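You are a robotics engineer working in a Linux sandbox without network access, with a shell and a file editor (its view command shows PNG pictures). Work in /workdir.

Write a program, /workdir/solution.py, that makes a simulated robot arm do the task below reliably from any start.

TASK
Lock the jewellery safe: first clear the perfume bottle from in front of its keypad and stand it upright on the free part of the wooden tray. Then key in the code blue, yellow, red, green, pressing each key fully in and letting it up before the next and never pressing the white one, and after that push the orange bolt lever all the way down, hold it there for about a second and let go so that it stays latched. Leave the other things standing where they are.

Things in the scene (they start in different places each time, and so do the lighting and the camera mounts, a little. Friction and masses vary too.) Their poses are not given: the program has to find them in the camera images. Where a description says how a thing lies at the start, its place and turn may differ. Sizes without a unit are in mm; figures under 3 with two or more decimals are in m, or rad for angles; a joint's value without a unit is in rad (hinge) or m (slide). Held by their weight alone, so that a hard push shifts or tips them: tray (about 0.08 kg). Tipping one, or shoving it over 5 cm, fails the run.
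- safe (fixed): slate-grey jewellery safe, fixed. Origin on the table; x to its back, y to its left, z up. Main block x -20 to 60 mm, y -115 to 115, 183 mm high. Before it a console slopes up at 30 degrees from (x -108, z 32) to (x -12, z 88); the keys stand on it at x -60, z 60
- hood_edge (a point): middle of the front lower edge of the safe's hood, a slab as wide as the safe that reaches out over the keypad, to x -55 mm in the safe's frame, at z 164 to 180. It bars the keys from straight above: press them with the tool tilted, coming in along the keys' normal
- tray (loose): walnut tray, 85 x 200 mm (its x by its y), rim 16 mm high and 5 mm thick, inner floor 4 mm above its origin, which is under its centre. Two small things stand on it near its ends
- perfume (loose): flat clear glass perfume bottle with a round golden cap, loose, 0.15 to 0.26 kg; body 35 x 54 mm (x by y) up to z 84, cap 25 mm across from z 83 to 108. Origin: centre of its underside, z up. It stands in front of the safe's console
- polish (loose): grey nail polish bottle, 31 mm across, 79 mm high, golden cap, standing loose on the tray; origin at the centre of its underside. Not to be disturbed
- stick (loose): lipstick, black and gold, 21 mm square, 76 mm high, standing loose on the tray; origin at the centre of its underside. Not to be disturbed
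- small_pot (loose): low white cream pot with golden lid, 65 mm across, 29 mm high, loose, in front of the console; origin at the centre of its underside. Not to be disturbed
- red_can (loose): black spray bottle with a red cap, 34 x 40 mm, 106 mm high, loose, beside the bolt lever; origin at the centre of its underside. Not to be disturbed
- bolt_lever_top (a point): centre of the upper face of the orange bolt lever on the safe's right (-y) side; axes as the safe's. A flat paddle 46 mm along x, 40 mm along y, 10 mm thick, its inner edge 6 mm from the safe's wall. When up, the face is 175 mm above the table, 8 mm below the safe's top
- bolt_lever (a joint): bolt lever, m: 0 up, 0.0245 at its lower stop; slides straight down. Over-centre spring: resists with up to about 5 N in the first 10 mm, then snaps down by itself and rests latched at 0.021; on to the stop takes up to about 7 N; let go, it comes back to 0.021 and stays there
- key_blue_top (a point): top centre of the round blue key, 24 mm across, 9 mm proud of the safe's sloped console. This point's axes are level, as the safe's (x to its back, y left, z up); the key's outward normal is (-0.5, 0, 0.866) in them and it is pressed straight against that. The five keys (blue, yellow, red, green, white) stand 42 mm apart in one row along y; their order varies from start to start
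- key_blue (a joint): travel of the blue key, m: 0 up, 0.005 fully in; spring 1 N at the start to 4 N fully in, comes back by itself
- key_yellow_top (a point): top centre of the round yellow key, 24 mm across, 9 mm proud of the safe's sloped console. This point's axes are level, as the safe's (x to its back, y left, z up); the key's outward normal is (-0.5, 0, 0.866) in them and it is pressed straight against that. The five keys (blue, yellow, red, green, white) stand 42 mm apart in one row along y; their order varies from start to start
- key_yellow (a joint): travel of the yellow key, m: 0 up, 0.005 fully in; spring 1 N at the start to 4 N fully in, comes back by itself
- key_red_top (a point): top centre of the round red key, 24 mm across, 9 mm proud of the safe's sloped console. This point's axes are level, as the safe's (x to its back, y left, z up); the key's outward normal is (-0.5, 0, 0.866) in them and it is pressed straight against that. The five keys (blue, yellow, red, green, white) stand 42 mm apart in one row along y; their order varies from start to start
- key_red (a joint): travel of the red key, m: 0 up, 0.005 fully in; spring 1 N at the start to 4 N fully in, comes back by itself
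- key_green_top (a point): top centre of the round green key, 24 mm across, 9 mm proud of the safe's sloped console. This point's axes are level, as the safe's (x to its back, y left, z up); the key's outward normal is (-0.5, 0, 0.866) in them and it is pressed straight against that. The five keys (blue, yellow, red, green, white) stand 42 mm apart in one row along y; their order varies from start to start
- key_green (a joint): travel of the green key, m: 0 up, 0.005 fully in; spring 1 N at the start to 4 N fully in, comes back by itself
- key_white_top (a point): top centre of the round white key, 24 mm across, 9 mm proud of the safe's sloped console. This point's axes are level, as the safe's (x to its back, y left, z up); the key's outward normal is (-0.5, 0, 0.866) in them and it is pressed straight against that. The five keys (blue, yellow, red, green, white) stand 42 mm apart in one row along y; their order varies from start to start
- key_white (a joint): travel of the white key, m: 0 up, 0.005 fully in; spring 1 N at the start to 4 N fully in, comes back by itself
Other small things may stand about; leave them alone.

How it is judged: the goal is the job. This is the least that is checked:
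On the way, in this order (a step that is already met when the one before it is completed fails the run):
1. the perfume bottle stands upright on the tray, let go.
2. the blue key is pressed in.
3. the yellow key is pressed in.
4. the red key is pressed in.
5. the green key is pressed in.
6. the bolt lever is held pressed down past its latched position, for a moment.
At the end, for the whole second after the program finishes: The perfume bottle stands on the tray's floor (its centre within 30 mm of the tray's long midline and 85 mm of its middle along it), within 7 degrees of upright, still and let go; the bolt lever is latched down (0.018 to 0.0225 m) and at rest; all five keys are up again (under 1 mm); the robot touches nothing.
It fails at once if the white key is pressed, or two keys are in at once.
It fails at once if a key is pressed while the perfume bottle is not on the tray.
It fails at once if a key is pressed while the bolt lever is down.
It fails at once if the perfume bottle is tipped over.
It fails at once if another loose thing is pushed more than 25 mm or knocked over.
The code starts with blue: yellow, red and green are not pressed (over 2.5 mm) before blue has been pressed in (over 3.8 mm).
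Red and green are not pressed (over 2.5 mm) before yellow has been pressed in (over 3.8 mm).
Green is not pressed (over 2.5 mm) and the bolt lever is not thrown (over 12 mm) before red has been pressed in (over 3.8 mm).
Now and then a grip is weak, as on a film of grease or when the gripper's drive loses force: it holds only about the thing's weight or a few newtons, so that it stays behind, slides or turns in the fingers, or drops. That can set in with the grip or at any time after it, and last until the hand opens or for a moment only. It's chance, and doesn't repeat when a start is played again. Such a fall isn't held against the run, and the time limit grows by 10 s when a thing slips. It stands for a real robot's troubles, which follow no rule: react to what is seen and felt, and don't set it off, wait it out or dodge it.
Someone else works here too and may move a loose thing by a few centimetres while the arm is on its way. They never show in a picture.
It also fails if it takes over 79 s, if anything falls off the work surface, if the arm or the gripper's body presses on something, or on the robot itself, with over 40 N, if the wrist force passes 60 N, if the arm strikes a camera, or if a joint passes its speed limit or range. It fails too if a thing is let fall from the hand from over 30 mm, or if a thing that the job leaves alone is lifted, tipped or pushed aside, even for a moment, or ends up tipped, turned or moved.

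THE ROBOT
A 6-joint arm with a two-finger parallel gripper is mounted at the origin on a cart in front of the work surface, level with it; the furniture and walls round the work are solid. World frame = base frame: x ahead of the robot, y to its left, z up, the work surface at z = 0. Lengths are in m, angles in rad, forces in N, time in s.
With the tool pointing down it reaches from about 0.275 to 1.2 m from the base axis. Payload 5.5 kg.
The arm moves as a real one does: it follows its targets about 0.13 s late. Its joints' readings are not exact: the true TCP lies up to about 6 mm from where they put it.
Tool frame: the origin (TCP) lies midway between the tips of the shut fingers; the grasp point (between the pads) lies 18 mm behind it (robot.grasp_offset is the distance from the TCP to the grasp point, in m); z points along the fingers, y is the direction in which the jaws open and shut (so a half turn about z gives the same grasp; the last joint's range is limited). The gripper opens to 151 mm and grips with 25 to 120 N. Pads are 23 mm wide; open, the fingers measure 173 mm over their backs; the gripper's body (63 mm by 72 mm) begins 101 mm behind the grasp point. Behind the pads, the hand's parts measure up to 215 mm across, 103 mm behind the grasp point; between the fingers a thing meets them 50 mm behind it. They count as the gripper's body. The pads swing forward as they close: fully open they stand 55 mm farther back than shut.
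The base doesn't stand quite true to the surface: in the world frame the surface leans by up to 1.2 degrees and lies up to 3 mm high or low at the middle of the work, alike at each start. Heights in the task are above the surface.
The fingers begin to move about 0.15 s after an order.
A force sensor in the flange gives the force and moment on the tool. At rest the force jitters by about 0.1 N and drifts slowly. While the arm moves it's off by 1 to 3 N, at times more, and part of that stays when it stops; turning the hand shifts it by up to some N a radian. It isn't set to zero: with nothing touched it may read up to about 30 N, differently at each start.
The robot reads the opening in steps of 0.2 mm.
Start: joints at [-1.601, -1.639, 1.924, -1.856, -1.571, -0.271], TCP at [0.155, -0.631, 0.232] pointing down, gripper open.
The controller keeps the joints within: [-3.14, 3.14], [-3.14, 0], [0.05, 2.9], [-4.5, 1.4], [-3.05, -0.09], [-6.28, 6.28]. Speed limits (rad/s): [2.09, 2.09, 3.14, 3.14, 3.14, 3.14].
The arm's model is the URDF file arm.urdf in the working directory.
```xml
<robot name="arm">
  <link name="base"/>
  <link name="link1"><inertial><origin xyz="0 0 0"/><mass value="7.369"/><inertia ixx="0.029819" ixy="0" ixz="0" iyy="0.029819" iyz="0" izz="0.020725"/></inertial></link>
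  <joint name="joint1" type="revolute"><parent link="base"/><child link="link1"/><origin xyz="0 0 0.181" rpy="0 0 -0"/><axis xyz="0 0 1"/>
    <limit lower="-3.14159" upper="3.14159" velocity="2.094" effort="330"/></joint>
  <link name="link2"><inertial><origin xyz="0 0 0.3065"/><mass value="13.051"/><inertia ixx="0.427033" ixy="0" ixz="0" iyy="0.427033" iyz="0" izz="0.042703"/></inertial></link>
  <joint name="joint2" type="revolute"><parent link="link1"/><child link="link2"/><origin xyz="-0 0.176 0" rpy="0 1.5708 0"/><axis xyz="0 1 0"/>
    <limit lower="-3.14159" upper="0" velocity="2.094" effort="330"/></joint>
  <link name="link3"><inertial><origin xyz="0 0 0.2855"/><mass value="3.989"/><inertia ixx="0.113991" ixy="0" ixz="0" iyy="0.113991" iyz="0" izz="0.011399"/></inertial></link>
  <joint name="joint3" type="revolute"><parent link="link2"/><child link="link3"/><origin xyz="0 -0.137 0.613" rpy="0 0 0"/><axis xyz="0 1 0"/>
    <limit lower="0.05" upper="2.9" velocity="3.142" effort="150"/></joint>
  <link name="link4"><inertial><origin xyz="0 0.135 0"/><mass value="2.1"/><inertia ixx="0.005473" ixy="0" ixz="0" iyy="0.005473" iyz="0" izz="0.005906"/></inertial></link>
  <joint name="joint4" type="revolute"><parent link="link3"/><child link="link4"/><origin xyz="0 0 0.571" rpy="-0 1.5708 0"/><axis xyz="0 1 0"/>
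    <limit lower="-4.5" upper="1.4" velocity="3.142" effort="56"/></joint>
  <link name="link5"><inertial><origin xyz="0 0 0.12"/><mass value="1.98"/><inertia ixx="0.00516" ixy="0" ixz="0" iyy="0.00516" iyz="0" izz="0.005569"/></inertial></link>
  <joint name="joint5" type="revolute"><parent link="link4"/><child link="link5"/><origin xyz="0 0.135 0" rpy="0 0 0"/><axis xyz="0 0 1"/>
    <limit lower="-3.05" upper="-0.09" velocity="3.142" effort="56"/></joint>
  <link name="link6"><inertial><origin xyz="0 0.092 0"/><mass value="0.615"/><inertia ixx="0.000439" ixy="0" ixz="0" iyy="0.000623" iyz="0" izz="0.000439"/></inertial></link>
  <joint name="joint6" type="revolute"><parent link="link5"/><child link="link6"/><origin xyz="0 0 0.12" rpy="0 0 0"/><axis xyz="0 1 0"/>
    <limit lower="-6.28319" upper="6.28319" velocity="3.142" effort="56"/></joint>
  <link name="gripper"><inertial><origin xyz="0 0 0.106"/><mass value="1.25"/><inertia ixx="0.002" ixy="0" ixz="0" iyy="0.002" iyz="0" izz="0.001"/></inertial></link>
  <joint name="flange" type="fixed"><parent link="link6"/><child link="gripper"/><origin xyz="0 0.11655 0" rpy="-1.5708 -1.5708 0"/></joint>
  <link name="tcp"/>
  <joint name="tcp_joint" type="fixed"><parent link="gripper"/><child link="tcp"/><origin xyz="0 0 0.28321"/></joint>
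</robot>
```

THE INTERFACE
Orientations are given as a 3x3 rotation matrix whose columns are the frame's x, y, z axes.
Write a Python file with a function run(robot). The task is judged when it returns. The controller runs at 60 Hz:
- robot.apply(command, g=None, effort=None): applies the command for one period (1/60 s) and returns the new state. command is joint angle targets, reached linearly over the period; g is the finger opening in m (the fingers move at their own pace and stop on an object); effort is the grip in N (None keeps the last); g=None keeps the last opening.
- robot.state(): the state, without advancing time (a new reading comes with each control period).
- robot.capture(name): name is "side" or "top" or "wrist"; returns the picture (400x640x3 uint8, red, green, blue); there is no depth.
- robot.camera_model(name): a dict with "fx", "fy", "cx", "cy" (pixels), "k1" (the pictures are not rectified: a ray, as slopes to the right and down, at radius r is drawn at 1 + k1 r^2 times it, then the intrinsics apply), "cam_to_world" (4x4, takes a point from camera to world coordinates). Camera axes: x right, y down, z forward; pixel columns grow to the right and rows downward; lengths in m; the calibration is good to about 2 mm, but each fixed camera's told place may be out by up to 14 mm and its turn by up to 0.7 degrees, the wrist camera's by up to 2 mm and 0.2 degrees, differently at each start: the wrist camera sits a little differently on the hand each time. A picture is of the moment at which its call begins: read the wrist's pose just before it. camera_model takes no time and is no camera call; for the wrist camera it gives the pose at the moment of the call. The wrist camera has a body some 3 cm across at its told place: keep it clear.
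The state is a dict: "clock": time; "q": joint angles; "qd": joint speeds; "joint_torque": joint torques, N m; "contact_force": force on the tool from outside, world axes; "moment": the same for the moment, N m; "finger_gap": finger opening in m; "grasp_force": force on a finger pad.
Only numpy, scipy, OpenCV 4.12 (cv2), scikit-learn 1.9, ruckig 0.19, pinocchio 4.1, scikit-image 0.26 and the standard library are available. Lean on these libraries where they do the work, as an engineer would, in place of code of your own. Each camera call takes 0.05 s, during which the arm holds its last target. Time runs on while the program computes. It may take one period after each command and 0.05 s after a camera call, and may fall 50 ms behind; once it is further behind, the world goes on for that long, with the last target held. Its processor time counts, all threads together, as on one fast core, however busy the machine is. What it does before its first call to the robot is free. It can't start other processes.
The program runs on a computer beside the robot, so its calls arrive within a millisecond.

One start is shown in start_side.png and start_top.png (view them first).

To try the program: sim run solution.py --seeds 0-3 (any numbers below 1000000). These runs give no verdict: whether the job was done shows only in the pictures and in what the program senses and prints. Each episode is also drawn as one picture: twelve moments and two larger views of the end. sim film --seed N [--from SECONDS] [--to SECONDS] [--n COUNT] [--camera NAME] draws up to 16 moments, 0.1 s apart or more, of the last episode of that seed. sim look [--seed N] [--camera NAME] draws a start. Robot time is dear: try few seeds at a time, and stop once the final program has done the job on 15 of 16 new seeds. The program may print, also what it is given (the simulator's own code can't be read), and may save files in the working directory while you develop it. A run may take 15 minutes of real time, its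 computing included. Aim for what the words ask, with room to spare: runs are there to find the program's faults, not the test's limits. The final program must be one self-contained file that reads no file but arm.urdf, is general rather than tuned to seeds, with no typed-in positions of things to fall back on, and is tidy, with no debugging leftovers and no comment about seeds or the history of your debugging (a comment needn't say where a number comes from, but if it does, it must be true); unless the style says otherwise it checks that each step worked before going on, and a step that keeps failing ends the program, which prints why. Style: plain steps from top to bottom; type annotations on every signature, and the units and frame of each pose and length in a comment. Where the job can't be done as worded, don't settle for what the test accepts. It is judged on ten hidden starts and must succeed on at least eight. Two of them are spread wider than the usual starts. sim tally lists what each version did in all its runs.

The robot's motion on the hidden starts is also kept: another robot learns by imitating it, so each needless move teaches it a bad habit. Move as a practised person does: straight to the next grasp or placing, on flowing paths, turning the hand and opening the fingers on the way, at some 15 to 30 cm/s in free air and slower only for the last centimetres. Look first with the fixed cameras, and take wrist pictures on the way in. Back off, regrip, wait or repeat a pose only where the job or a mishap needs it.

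View /workdir/start_side.png

View /workdir/start_top.png

```bash
cd /workdir; ls -la; sim --help; sim run --help; sim look --help; sim film --help; nproc; python -V
```

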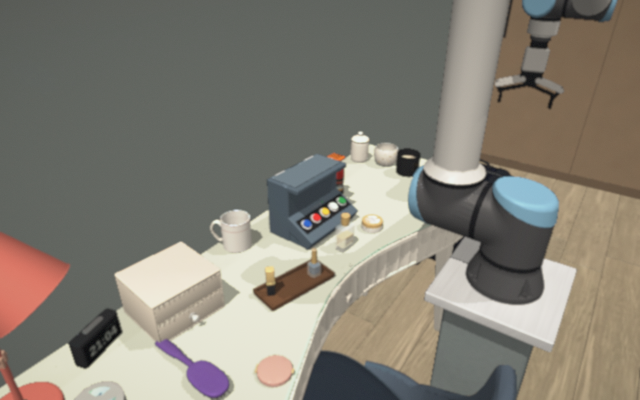

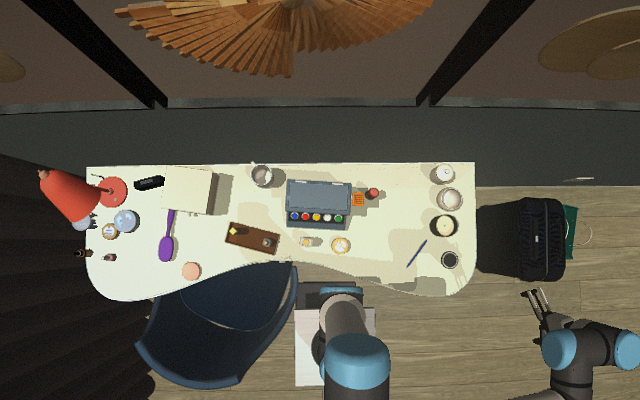

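```text
total 732
drwxr-xr-x  3 agent agent   4096 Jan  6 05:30 .
drwxr-xr-x 23 root  root    4096 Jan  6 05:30 ..
-rw-r--r--  1 agent agent   2863 Jan  1  1970 arm.urdf
drwxr-xr-x  2 agent agent   4096 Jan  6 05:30 pics
-rw-r--r--  1 agent agent 293012 Jan  1  1970 start_side.png
-rw-r--r--  1 agent agent 437534 Jan  1  1970 start_top.png
usage: sim [-h] {run,look,film,tally} ...

positional arguments:
  {run,look,film,tally}

options:
  -h, --help            show this help message and exit
usage: sim run [-h] [--seeds SEEDS] [--film] program

positional arguments:
  program

options:
  -h, --help     show this help message and exit
  --seeds SEEDS
  --film
usage: sim look [-h] [--seed SEED] [--camera CAMERA]

options:
  -h, --help       show this help message and exit
  --seed SEED
  --camera CAMERA
usage: sim film [-h] [--seed SEED] [--from START] [--to STOP] [--n N]
                [--camera CAMERA]

options:
  -h, --help       show this help message and exit
  --seed SEED
  --from START
  --to STOP
  --n N
  --camera CAMERA
4
Python 3.13.15
```

```bash
cd /workdir; mkdir -p dev d; cat > dev/probe.py <<'E'
import numpy as np, cv2, pickle, os, time
def run(robot):
    s=robot.state()
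    out={'s':s}
    for n in ['side','top','wrist']:
        out[n]=(robot.capture(n),robot.camera_model(n))
    k=len([f for f in os.listdir('/workdir/d') if f.startswith('start')])
    tag=str(int(abs(out['top'][1]['cam_to_world'][0][3])*1e7))
    pickle.dump(out,open(f'/workdir/d/start_{tag}.pkl','wb'))
    np.set_printoptions(precision=4,suppress=True)
    print(tag,s)
    for n in ['side','top','wrist']: print(n,out[n][1])
    print(robot.grasp_offset,[a for a in dir(robot) if a[0]!='_'])
E
sim run dev/probe.py --seeds 0-1; ls d pics; sim look --seed 2; sim tally
```

```text
seed 0: ran (1.45 s)
  peaks (forces smoothed over 0.04 s; joint_speed as a share of its limit): {'wrist_N': 0.03, 'joint_speed': 0.0}
  printed:
    4345005 {'clock': 0.0, 'q': array([-1.601 , -1.6387,  1.9242, -1.8563, -1.5708, -0.271 ]), 'qd': array([ 0.0006, -0.0002, -0.0008,  0.0001, -0.0001, -0.    ]), 'joint_torque': array([ -0.3941, -40.823 , -47.0246,  -4.4928,  -0.0413,   0.0027]), 'contact_force': array([  4.9013,   9.0364, -15.1116]), 'moment': array([ 0.3096, -0.0206,  0.0889]), 'grasp_force': 0.0, 'finger_gap': 0.150742}
    side {'fx': 465.2189953811279, 'fy': 465.2189953811279, 'cx': 318.17317526512767, 'cy': 196.5075864034455, 'k1': 0.017809455627932635, 'cam_to_world': array([[-0.8302, -0.2466,  0.5   , -0.1513],
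           [-0.5571,  0.3988, -0.7284,  1.064 ],
           [-0.0198, -0.8833, -0.4685,  0.7413],
           [ 0.    ,  0.    ,  0.    ,  1.    ]])}
    top {'fx': 363.5598872479522, 'fy': 363.5598872479522, 'cx': 312.6520843287865, 'cy': 206.18009076128632, 'k1': -0.07166309028049858, 'cam_to_world': array([[-0.0031, -0.9966,  0.0818,  0.4345],
           [-1.    ,  0.0024, -0.0077,  0.126 ],
           [ 0.0075, -0.0818, -0.9966,  1.4403],
           [ 0.    ,  0.    ,  0.    ,  1.    ]])}
    wrist {'fx': 447.39585983789794, 'fy': 447.39585983789794, 'cx': 319.12746704865003, 'cy': 198.8898564984976, 'k1': -0.11702296762473026, 'cam_to_world': array([[-0.9711, -0.227 , -0.0734,  0.1837],
           [-0.2386,  0.9252,  0.295 , -0.7075],
           [ 0.001 ,  0.304 , -0.9527,  0.4537],
           [ 0.    ,  0.    ,  0.    ,  1.    ]])}
    0.018 ['IKError', 'apply', 'camera_model', 'capture', 'grasp_offset', 'state']
seed 1: ran (1.45 s)
  peaks (forces smoothed over 0.04 s; joint_speed as a share of its limit): {'wrist_N': 0.03, 'joint_speed': 0.0}
  printed:
    4245454 {'clock': 0.0, 'q': array([-1.601 , -1.6387,  1.9242, -1.8563, -1.5708, -0.271 ]), 'qd': array([ 0.0001,  0.0001, -0.0007,  0.0004,  0.0012,  0.0005]), 'joint_torque': array([ -0.3927, -40.8319, -47.0213,  -4.4918,  -0.0338,   0.0063]), 'contact_force': array([ 1.2396, -8.8884, -3.9041]), 'moment': array([ 0.0254, -0.0047,  0.0296]), 'grasp_force': 0.0, 'finger_gap': 0.150742}
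    side {'fx': 465.2189953811279, 'fy': 465.2189953811279, 'cx': 318.17317526512767, 'cy': 196.5075864034455, 'k1': 0.017809455627932635, 'cam_to_world': array([[-0.8414, -0.2514,  0.4783, -0.1339],
           [-0.5402,  0.4121, -0.7337,  1.0684],
           [-0.0127, -0.8757, -0.4826,  0.7657],
           [ 0.    ,  0.    ,  0.    ,  1.    ]])}
    top {'fx': 363.5598872479522, 'fy': 363.5598872479522, 'cx': 312.6520843287865, 'cy': 206.18009076128632, 'k1': -0.07166309028049858, 'cam_to_world': array([[-0.0191, -0.9981,  0.058 ,  0.4245],
           [-0.9998,  0.0186, -0.0079,  0.1183],
           [ 0.0068, -0.0581, -0.9983,  1.4294],
           [ 0.    ,  0.    ,  0.    ,  1.    ]])}
    wrist {'fx': 447.39585983789794, 'fy': 447.39585983789794, 'cx': 319.12746704865003, 'cy': 198.8898564984976, 'k1': -0.11702296762473026, 'cam_to_world': array([[-0.9711, -0.227 , -0.0734,  0.1837],
           [-0.2386,  0.9252,  0.295 , -0.7075],
           [ 0.001 ,  0.304 , -0.9527,  0.4537],
           [ 0.    ,  0.    ,  0.    ,  1.    ]])}
    0.018 ['IKError', 'apply', 'camera_model', 'capture', 'grasp_offset', 'state']
2 run
d:
start_4245454.pkl
start_4345005.pkl

pics:
picture: /workdir/pics/look_1.png
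version 1, dev/probe.py: 2 runs, on seeds 0-1; peak wrist force 0 N, highest fall 0 mm, largest shift of a thing to be left alone 0 mm
The program as it stands hasn't run.
```

```bash
cd /workdir; cat > dev/probe.py <<'E'
import numpy as np, pickle
def run(robot):
    out={'s':robot.state()}
    for n in ['side','top','wrist']:
        out[n]=(robot.capture(n),robot.camera_model(n))
    tag=str(int(abs(out['top'][1]['cam_to_world'][0][3])*1e7))
    pickle.dump(out,open(f'/workdir/d/start_{tag}.pkl','wb'))
    print(tag)
E
sim run dev/probe.py --seeds 2-15 | grep -v peaks | tr '\n' ' '; ls pics
```

View /workdir/pics/look_1.png

```text
seed 2: ran (1.45 s)   printed:     4172648 seed 3: ran (1.45 s)   printed:     4316840 seed 4: ran (1.45 s)   printed:     4284787 seed 5: ran (1.45 s)   printed:     4049294 seed 6: ran (1.45 s)   printed:     4090715 seed 7: ran (1.45 s)   printed:     4238725 seed 8: ran (1.45 s)   printed:     4036289 seed 9: ran (1.45 s)   printed:     4075602 seed 10: ran (1.45 s)   printed:     4180479 seed 11: ran (1.45 s)   printed:     4018480 seed 12: ran (1.45 s)   printed:     4052326 seed 13: ran (1.45 s)   printed:     4287529 seed 14: ran (1.45 s)   printed:     4038510 seed 15: ran (1.45 s)   printed:     4131593 14 run look_1.png
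```

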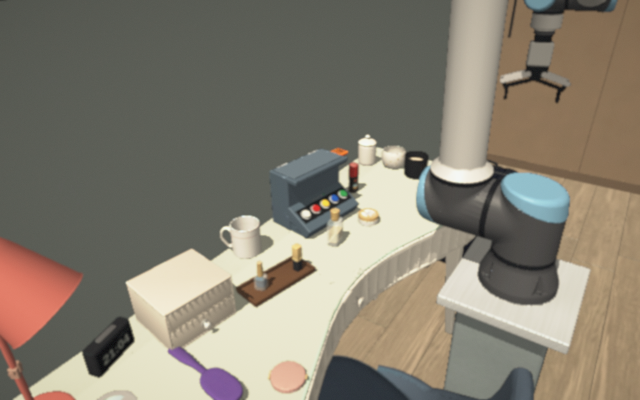

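```bash
cd /workdir; cat > dev/mont.py <<'E'
import pickle,cv2,numpy as np,os
tags="4345005 4245454 4172648 4316840 4284787 4049294 4090715 4238725 4036289 4075602 4180479 4018480 4052326 4287529 4038510 4131593".split()
for i,t in enumerate(tags):
    if os.path.exists(f'd/start_{t}.pkl'): os.rename(f'd/start_{t}.pkl',f'd/s{i}.pkl')
D=[pickle.load(open(f'd/s{i}.pkl','rb')) for i in range(16)]
for n,(x0,x1,y0,y1),z in [('top',(205,405,150,280),2.4),('side',(220,420,135,325),2.4)]:
    ims=[cv2.resize(d[n][0][y0:y1,x0:x1,::-1],None,fx=z,fy=z,interpolation=cv2.INTER_CUBIC) for d in D]
    cv2.imwrite(f'pics/m_{n}.png',np.vstack([np.hstack(ims[i*4:i*4+4]) for i in range(4)]))
cv2.imwrite('pics/w.png',D[0]['wrist'][0][:,:,::-1])
E
python dev/mont.py
```

View /workdir/pics/m_top.png

View /workdir/pics/m_side.png

View /workdir/pics/w.png

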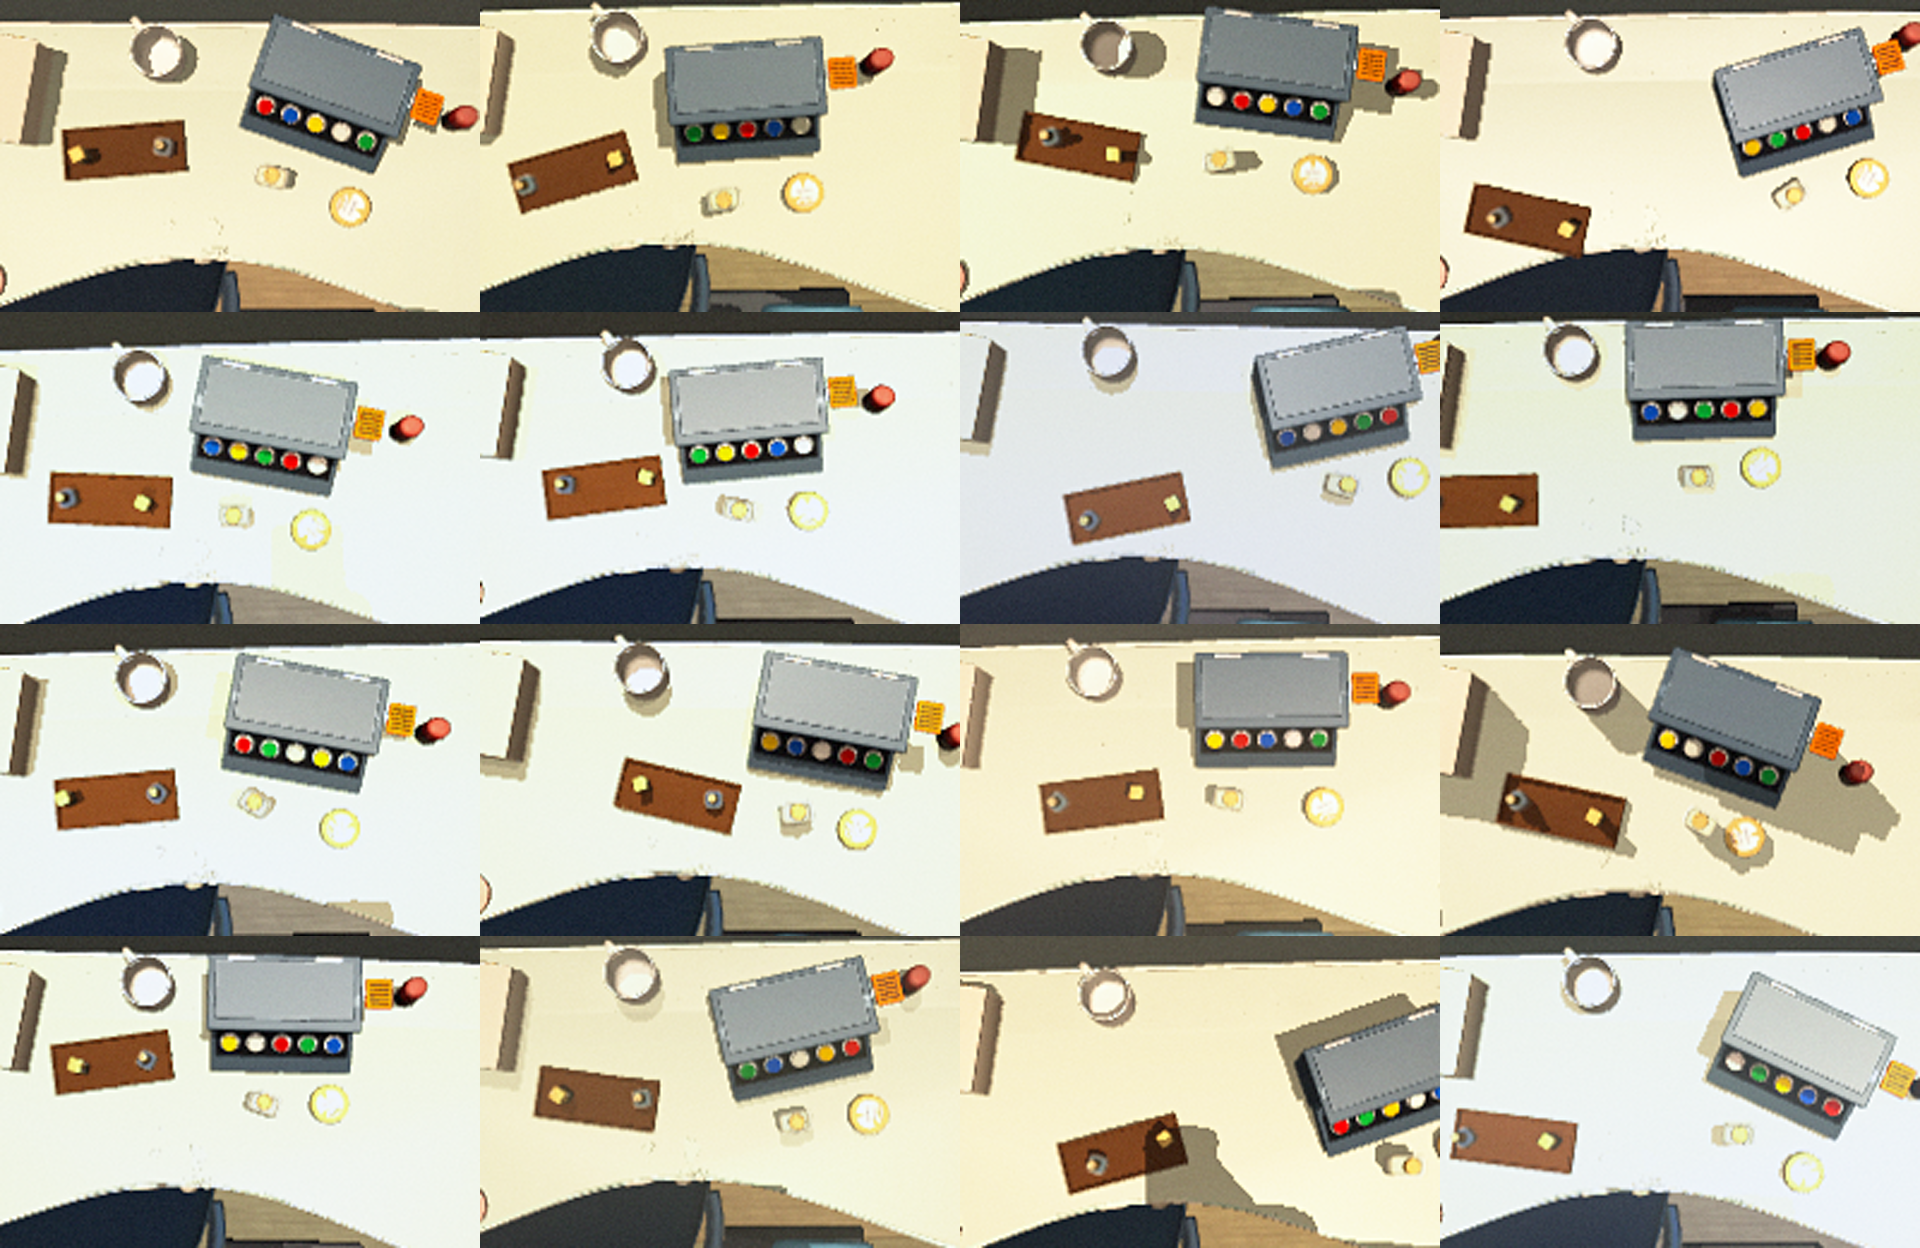

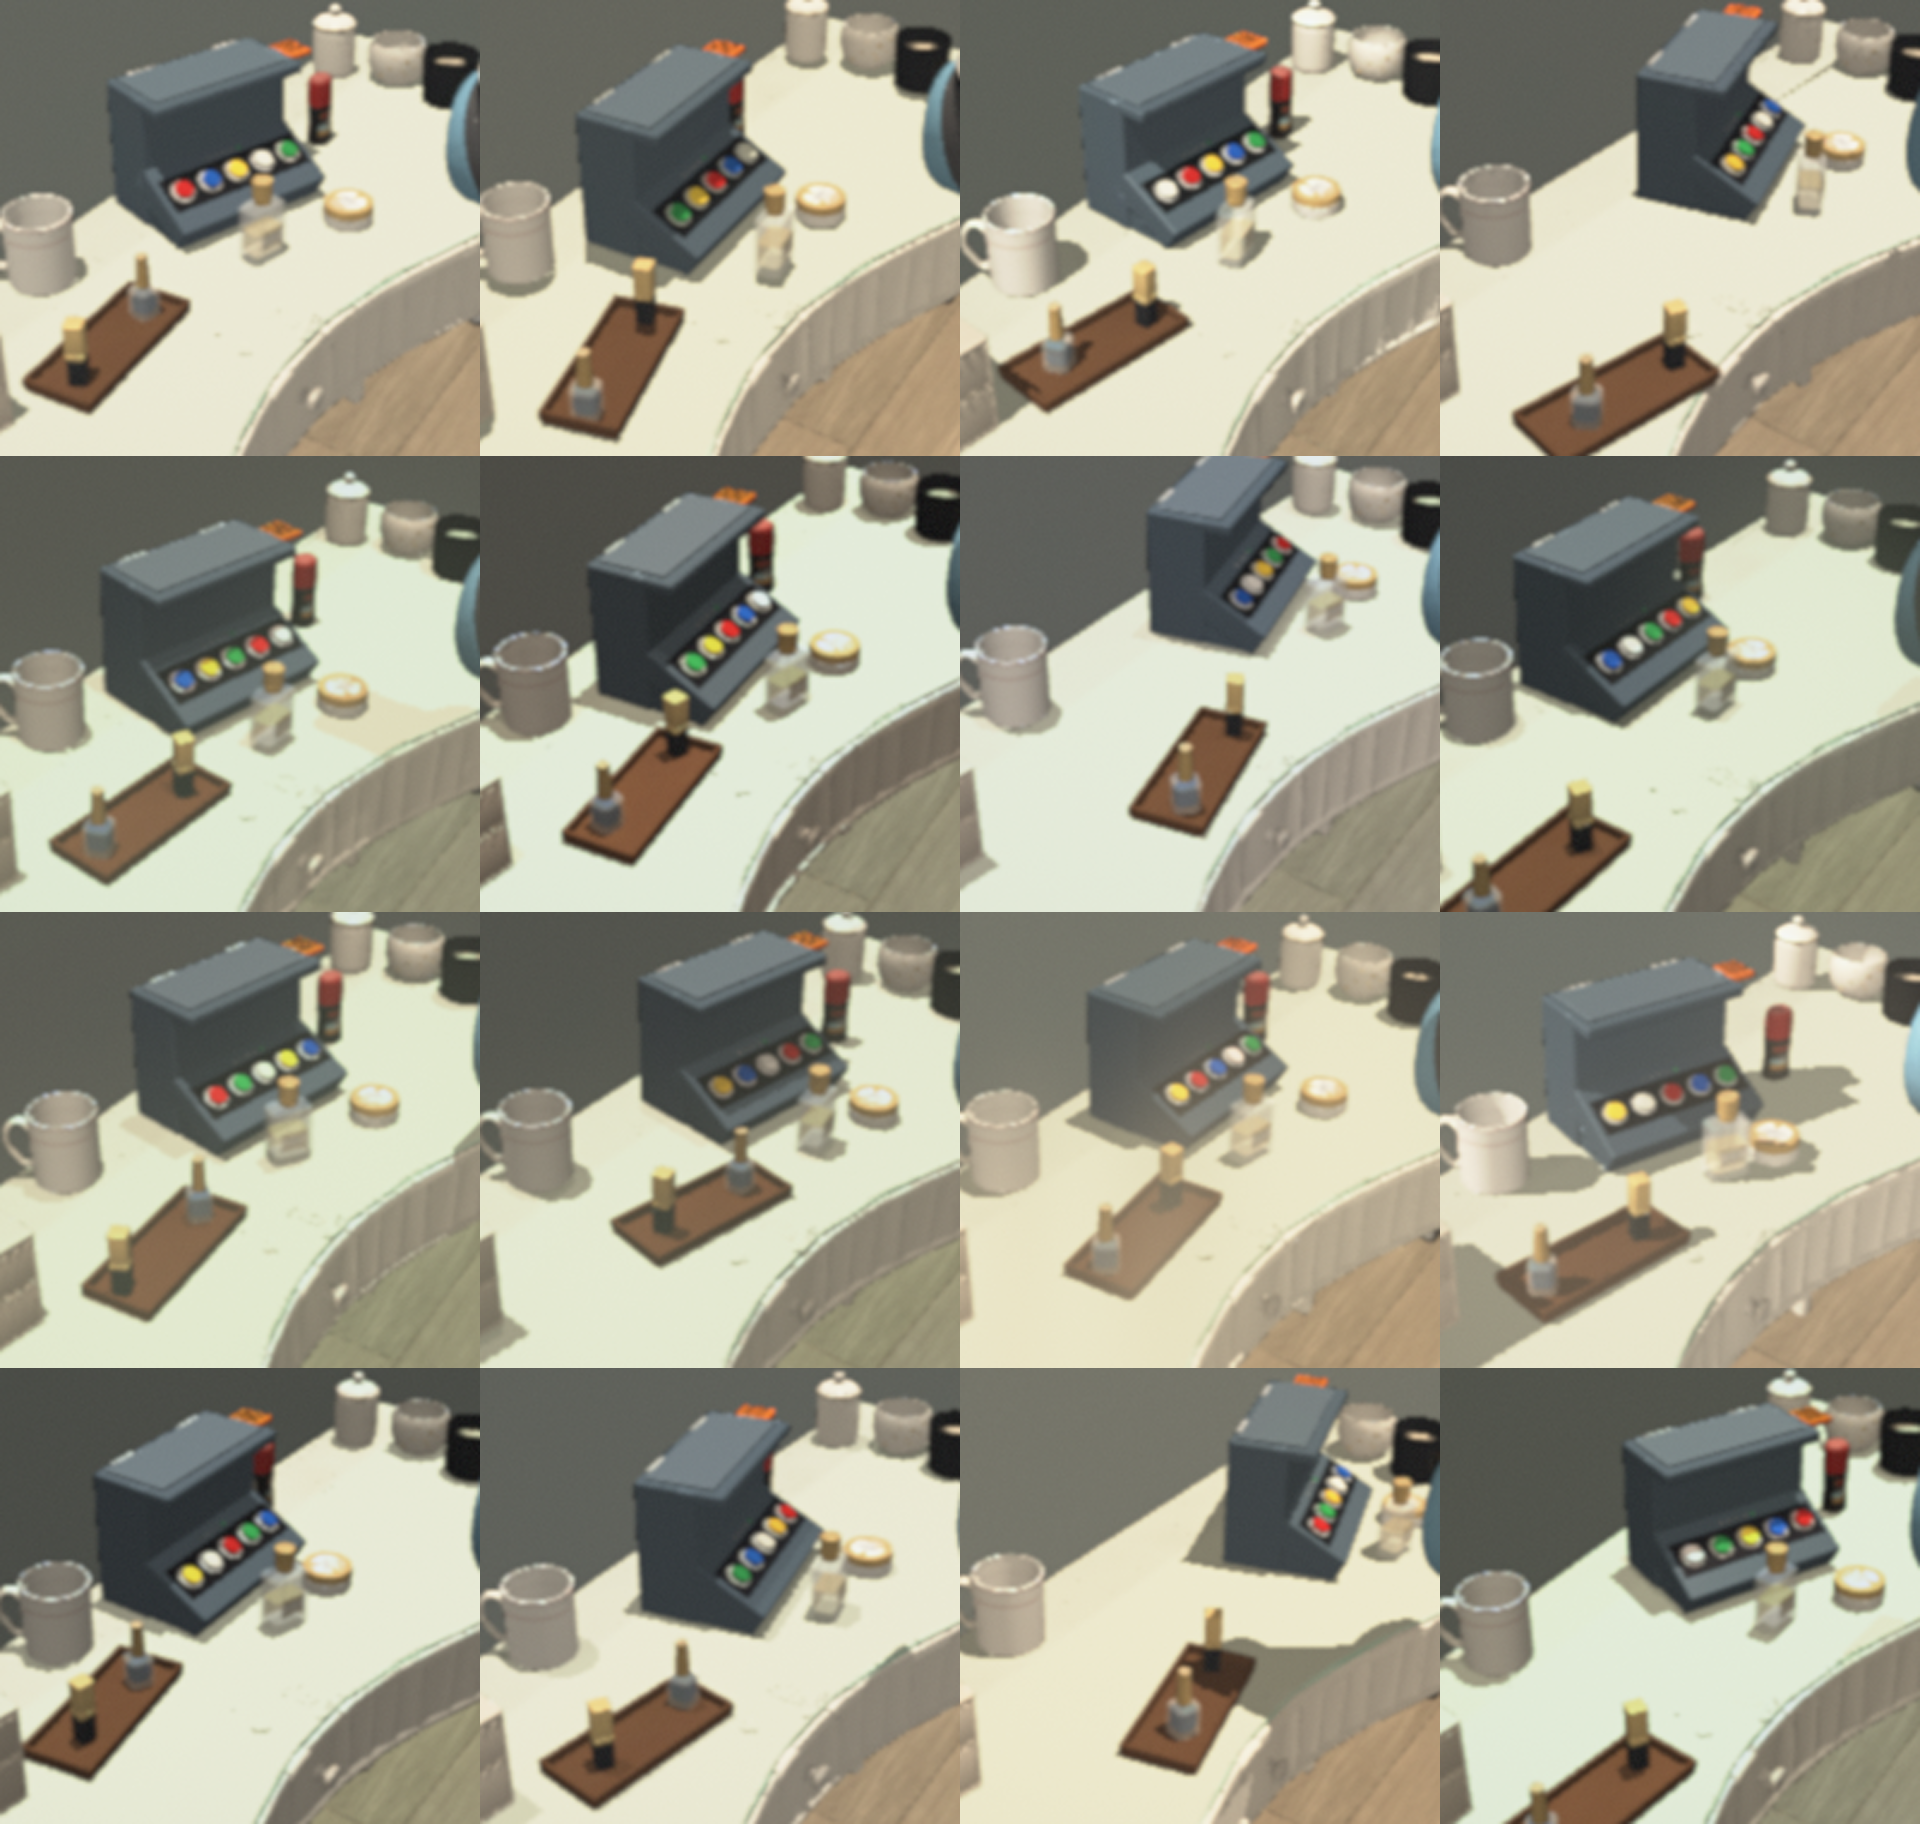

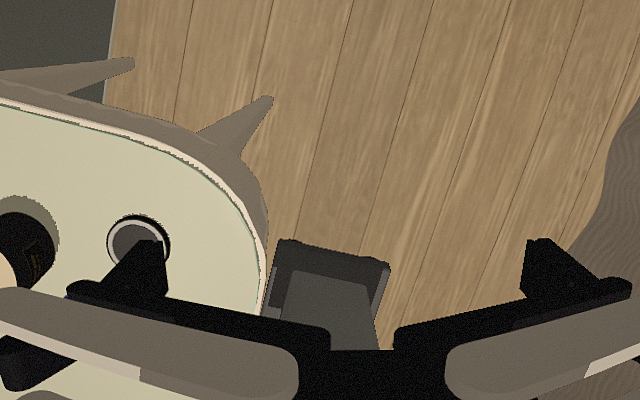

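```bash
cd /workdir; cat > dev/geo.py <<'E'
import pickle,cv2,numpy as np,pinocchio as pin
np.set_printoptions(precision=4,suppress=True,linewidth=150)
m=pin.buildModelFromUrdf('arm.urdf');d=m.createData();f=m.getFrameId('tcp')
def fk(q):
    pin.framesForwardKinematics(m,d,q);return d.oMf[f].homogeneous.copy()
def ray(c,uv):
    p=(np.array(uv,float)-[c['cx'],c['cy']])/[c['fx'],c['fy']];r=p.copy()
    for _ in range(10): r=p/(1+c['k1']*r@r) if False else p/(1+c['k1']*(r@r))
    T=c['cam_to_world'];return T[:3,3],T[:3,:3]@np.r_[r,1]
def hit(c,uv,z):
    o,r=ray(c,uv);return o+r*(z-o[2])/r[2]
if __name__=='__main__':
  D=[pickle.load(open(f'd/s{i}.pkl','rb')) for i in range(16)]
  T=fk(D[0]['s']['q']);print(T)
  for x in D[:3]: print(np.linalg.inv(fk(x['s']['q']))@x['wrist'][1]['cam_to_world'])
  c=D[0]['top'][1]
  def P(i,u,v,z): return hit(D[i]['top'][1],(205+u/2.4,150+v/2.4),z)
  print('key',P(0,315,123,.068),'cap',P(0,272,176,.108),'lever',P(0,428,106,.175),'can',P(0,462,117,.106),'tray',P(0,125,150,.01),'pot',P(0,350,207,.03),'mug',P(0,157,50,.1))
  print('s14 cap',P(14,1412-960,1166-936,.108),'s3 tray',P(3,1528-1440,220,.01))
  print('back edge',P(0,100,15,0),'wall',hit(c,(320,105),0),hit(c,(320,160),0))
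  for i in range(16): print(D[i]['top'][1]['cam_to_world'][:3,3],D[i]['side'][1]['cam_to_world'][:3,3])
E
python dev/geo.py
```

```text
[[ 0.2385 -0.9711 -0.      0.155 ]
 [-0.9711 -0.2385  0.     -0.6312]
 [-0.     -0.     -1.      0.232 ]
 [ 0.      0.      0.      1.    ]]
[[ 0.0001 -0.9527 -0.3039  0.0809]
 [ 1.     -0.0002  0.0009 -0.0097]
 [-0.001  -0.3039  0.9527 -0.2217]
 [ 0.      0.      0.      1.    ]]
[[ 0.0001 -0.9527 -0.304   0.0809]
 [ 1.     -0.0002  0.0009 -0.0097]
 [-0.001  -0.304   0.9527 -0.2217]
 [ 0.      0.      0.      1.    ]]
[[ 0.0001 -0.9527 -0.3039  0.0809]
 [ 1.     -0.0002  0.0009 -0.0097]
 [-0.0009 -0.3039  0.9527 -0.2217]
 [ 0.      0.      0.      1.    ]]
key [0.5657 0.0258 0.068 ] cap [0.4807 0.0951 0.108 ] lever [ 0.5801 -0.1325  0.175 ] can [ 0.5709 -0.1992  0.106 ] tray [0.5274 0.3342 0.01  ] pot [ 0.433  -0.0324  0.03  ] mug [0.6772 0.2729 0.1   ]
s14 cap [ 0.3914 -0.1762  0.108 ] s3 tray [0.3887 0.3791 0.01  ]
back edge [0.7553 0.3802 0.    ] wall [0.9681 0.0835 0.    ] [0.739  0.0848 0.    ]
[0.4345 0.126  1.4403] [-0.1513  1.064   0.7413]
[0.4245 0.1183 1.4294] [-0.1339  1.0684  0.7657]
[0.4173 0.1072 1.4672] [-0.1266  1.0682  0.7623]
[0.4317 0.1072 1.4606] [-0.1522  1.0693  0.76  ]
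[0.4285 0.1153 1.4226] [-0.1453  1.0669  0.7663]
[0.4049 0.1142 1.4546] [-0.1272  1.0573  0.7562]
[0.4091 0.0976 1.4614] [-0.1522  1.0667  0.7718]
[0.4239 0.123  1.4281] [-0.1515  1.0495  0.7406]
[0.4036 0.1169 1.4542] [-0.1254  1.0679  0.7643]
[0.4076 0.1139 1.457 ] [-0.1341  1.0469  0.746 ]
[0.418  0.1058 1.4614] [-0.1375  1.0912  0.7465]
[0.4018 0.1124 1.4303] [-0.1434  1.0607  0.7552]
[0.4052 0.1075 1.4594] [-0.1316  1.0574  0.7677]
[0.4288 0.1029 1.4427] [-0.1245  1.0464  0.7538]
[0.4039 0.1169 1.4312] [-0.1197  1.0786  0.747 ]
[0.4132 0.0975 1.4326] [-0.1197  1.0518  0.7614]
```

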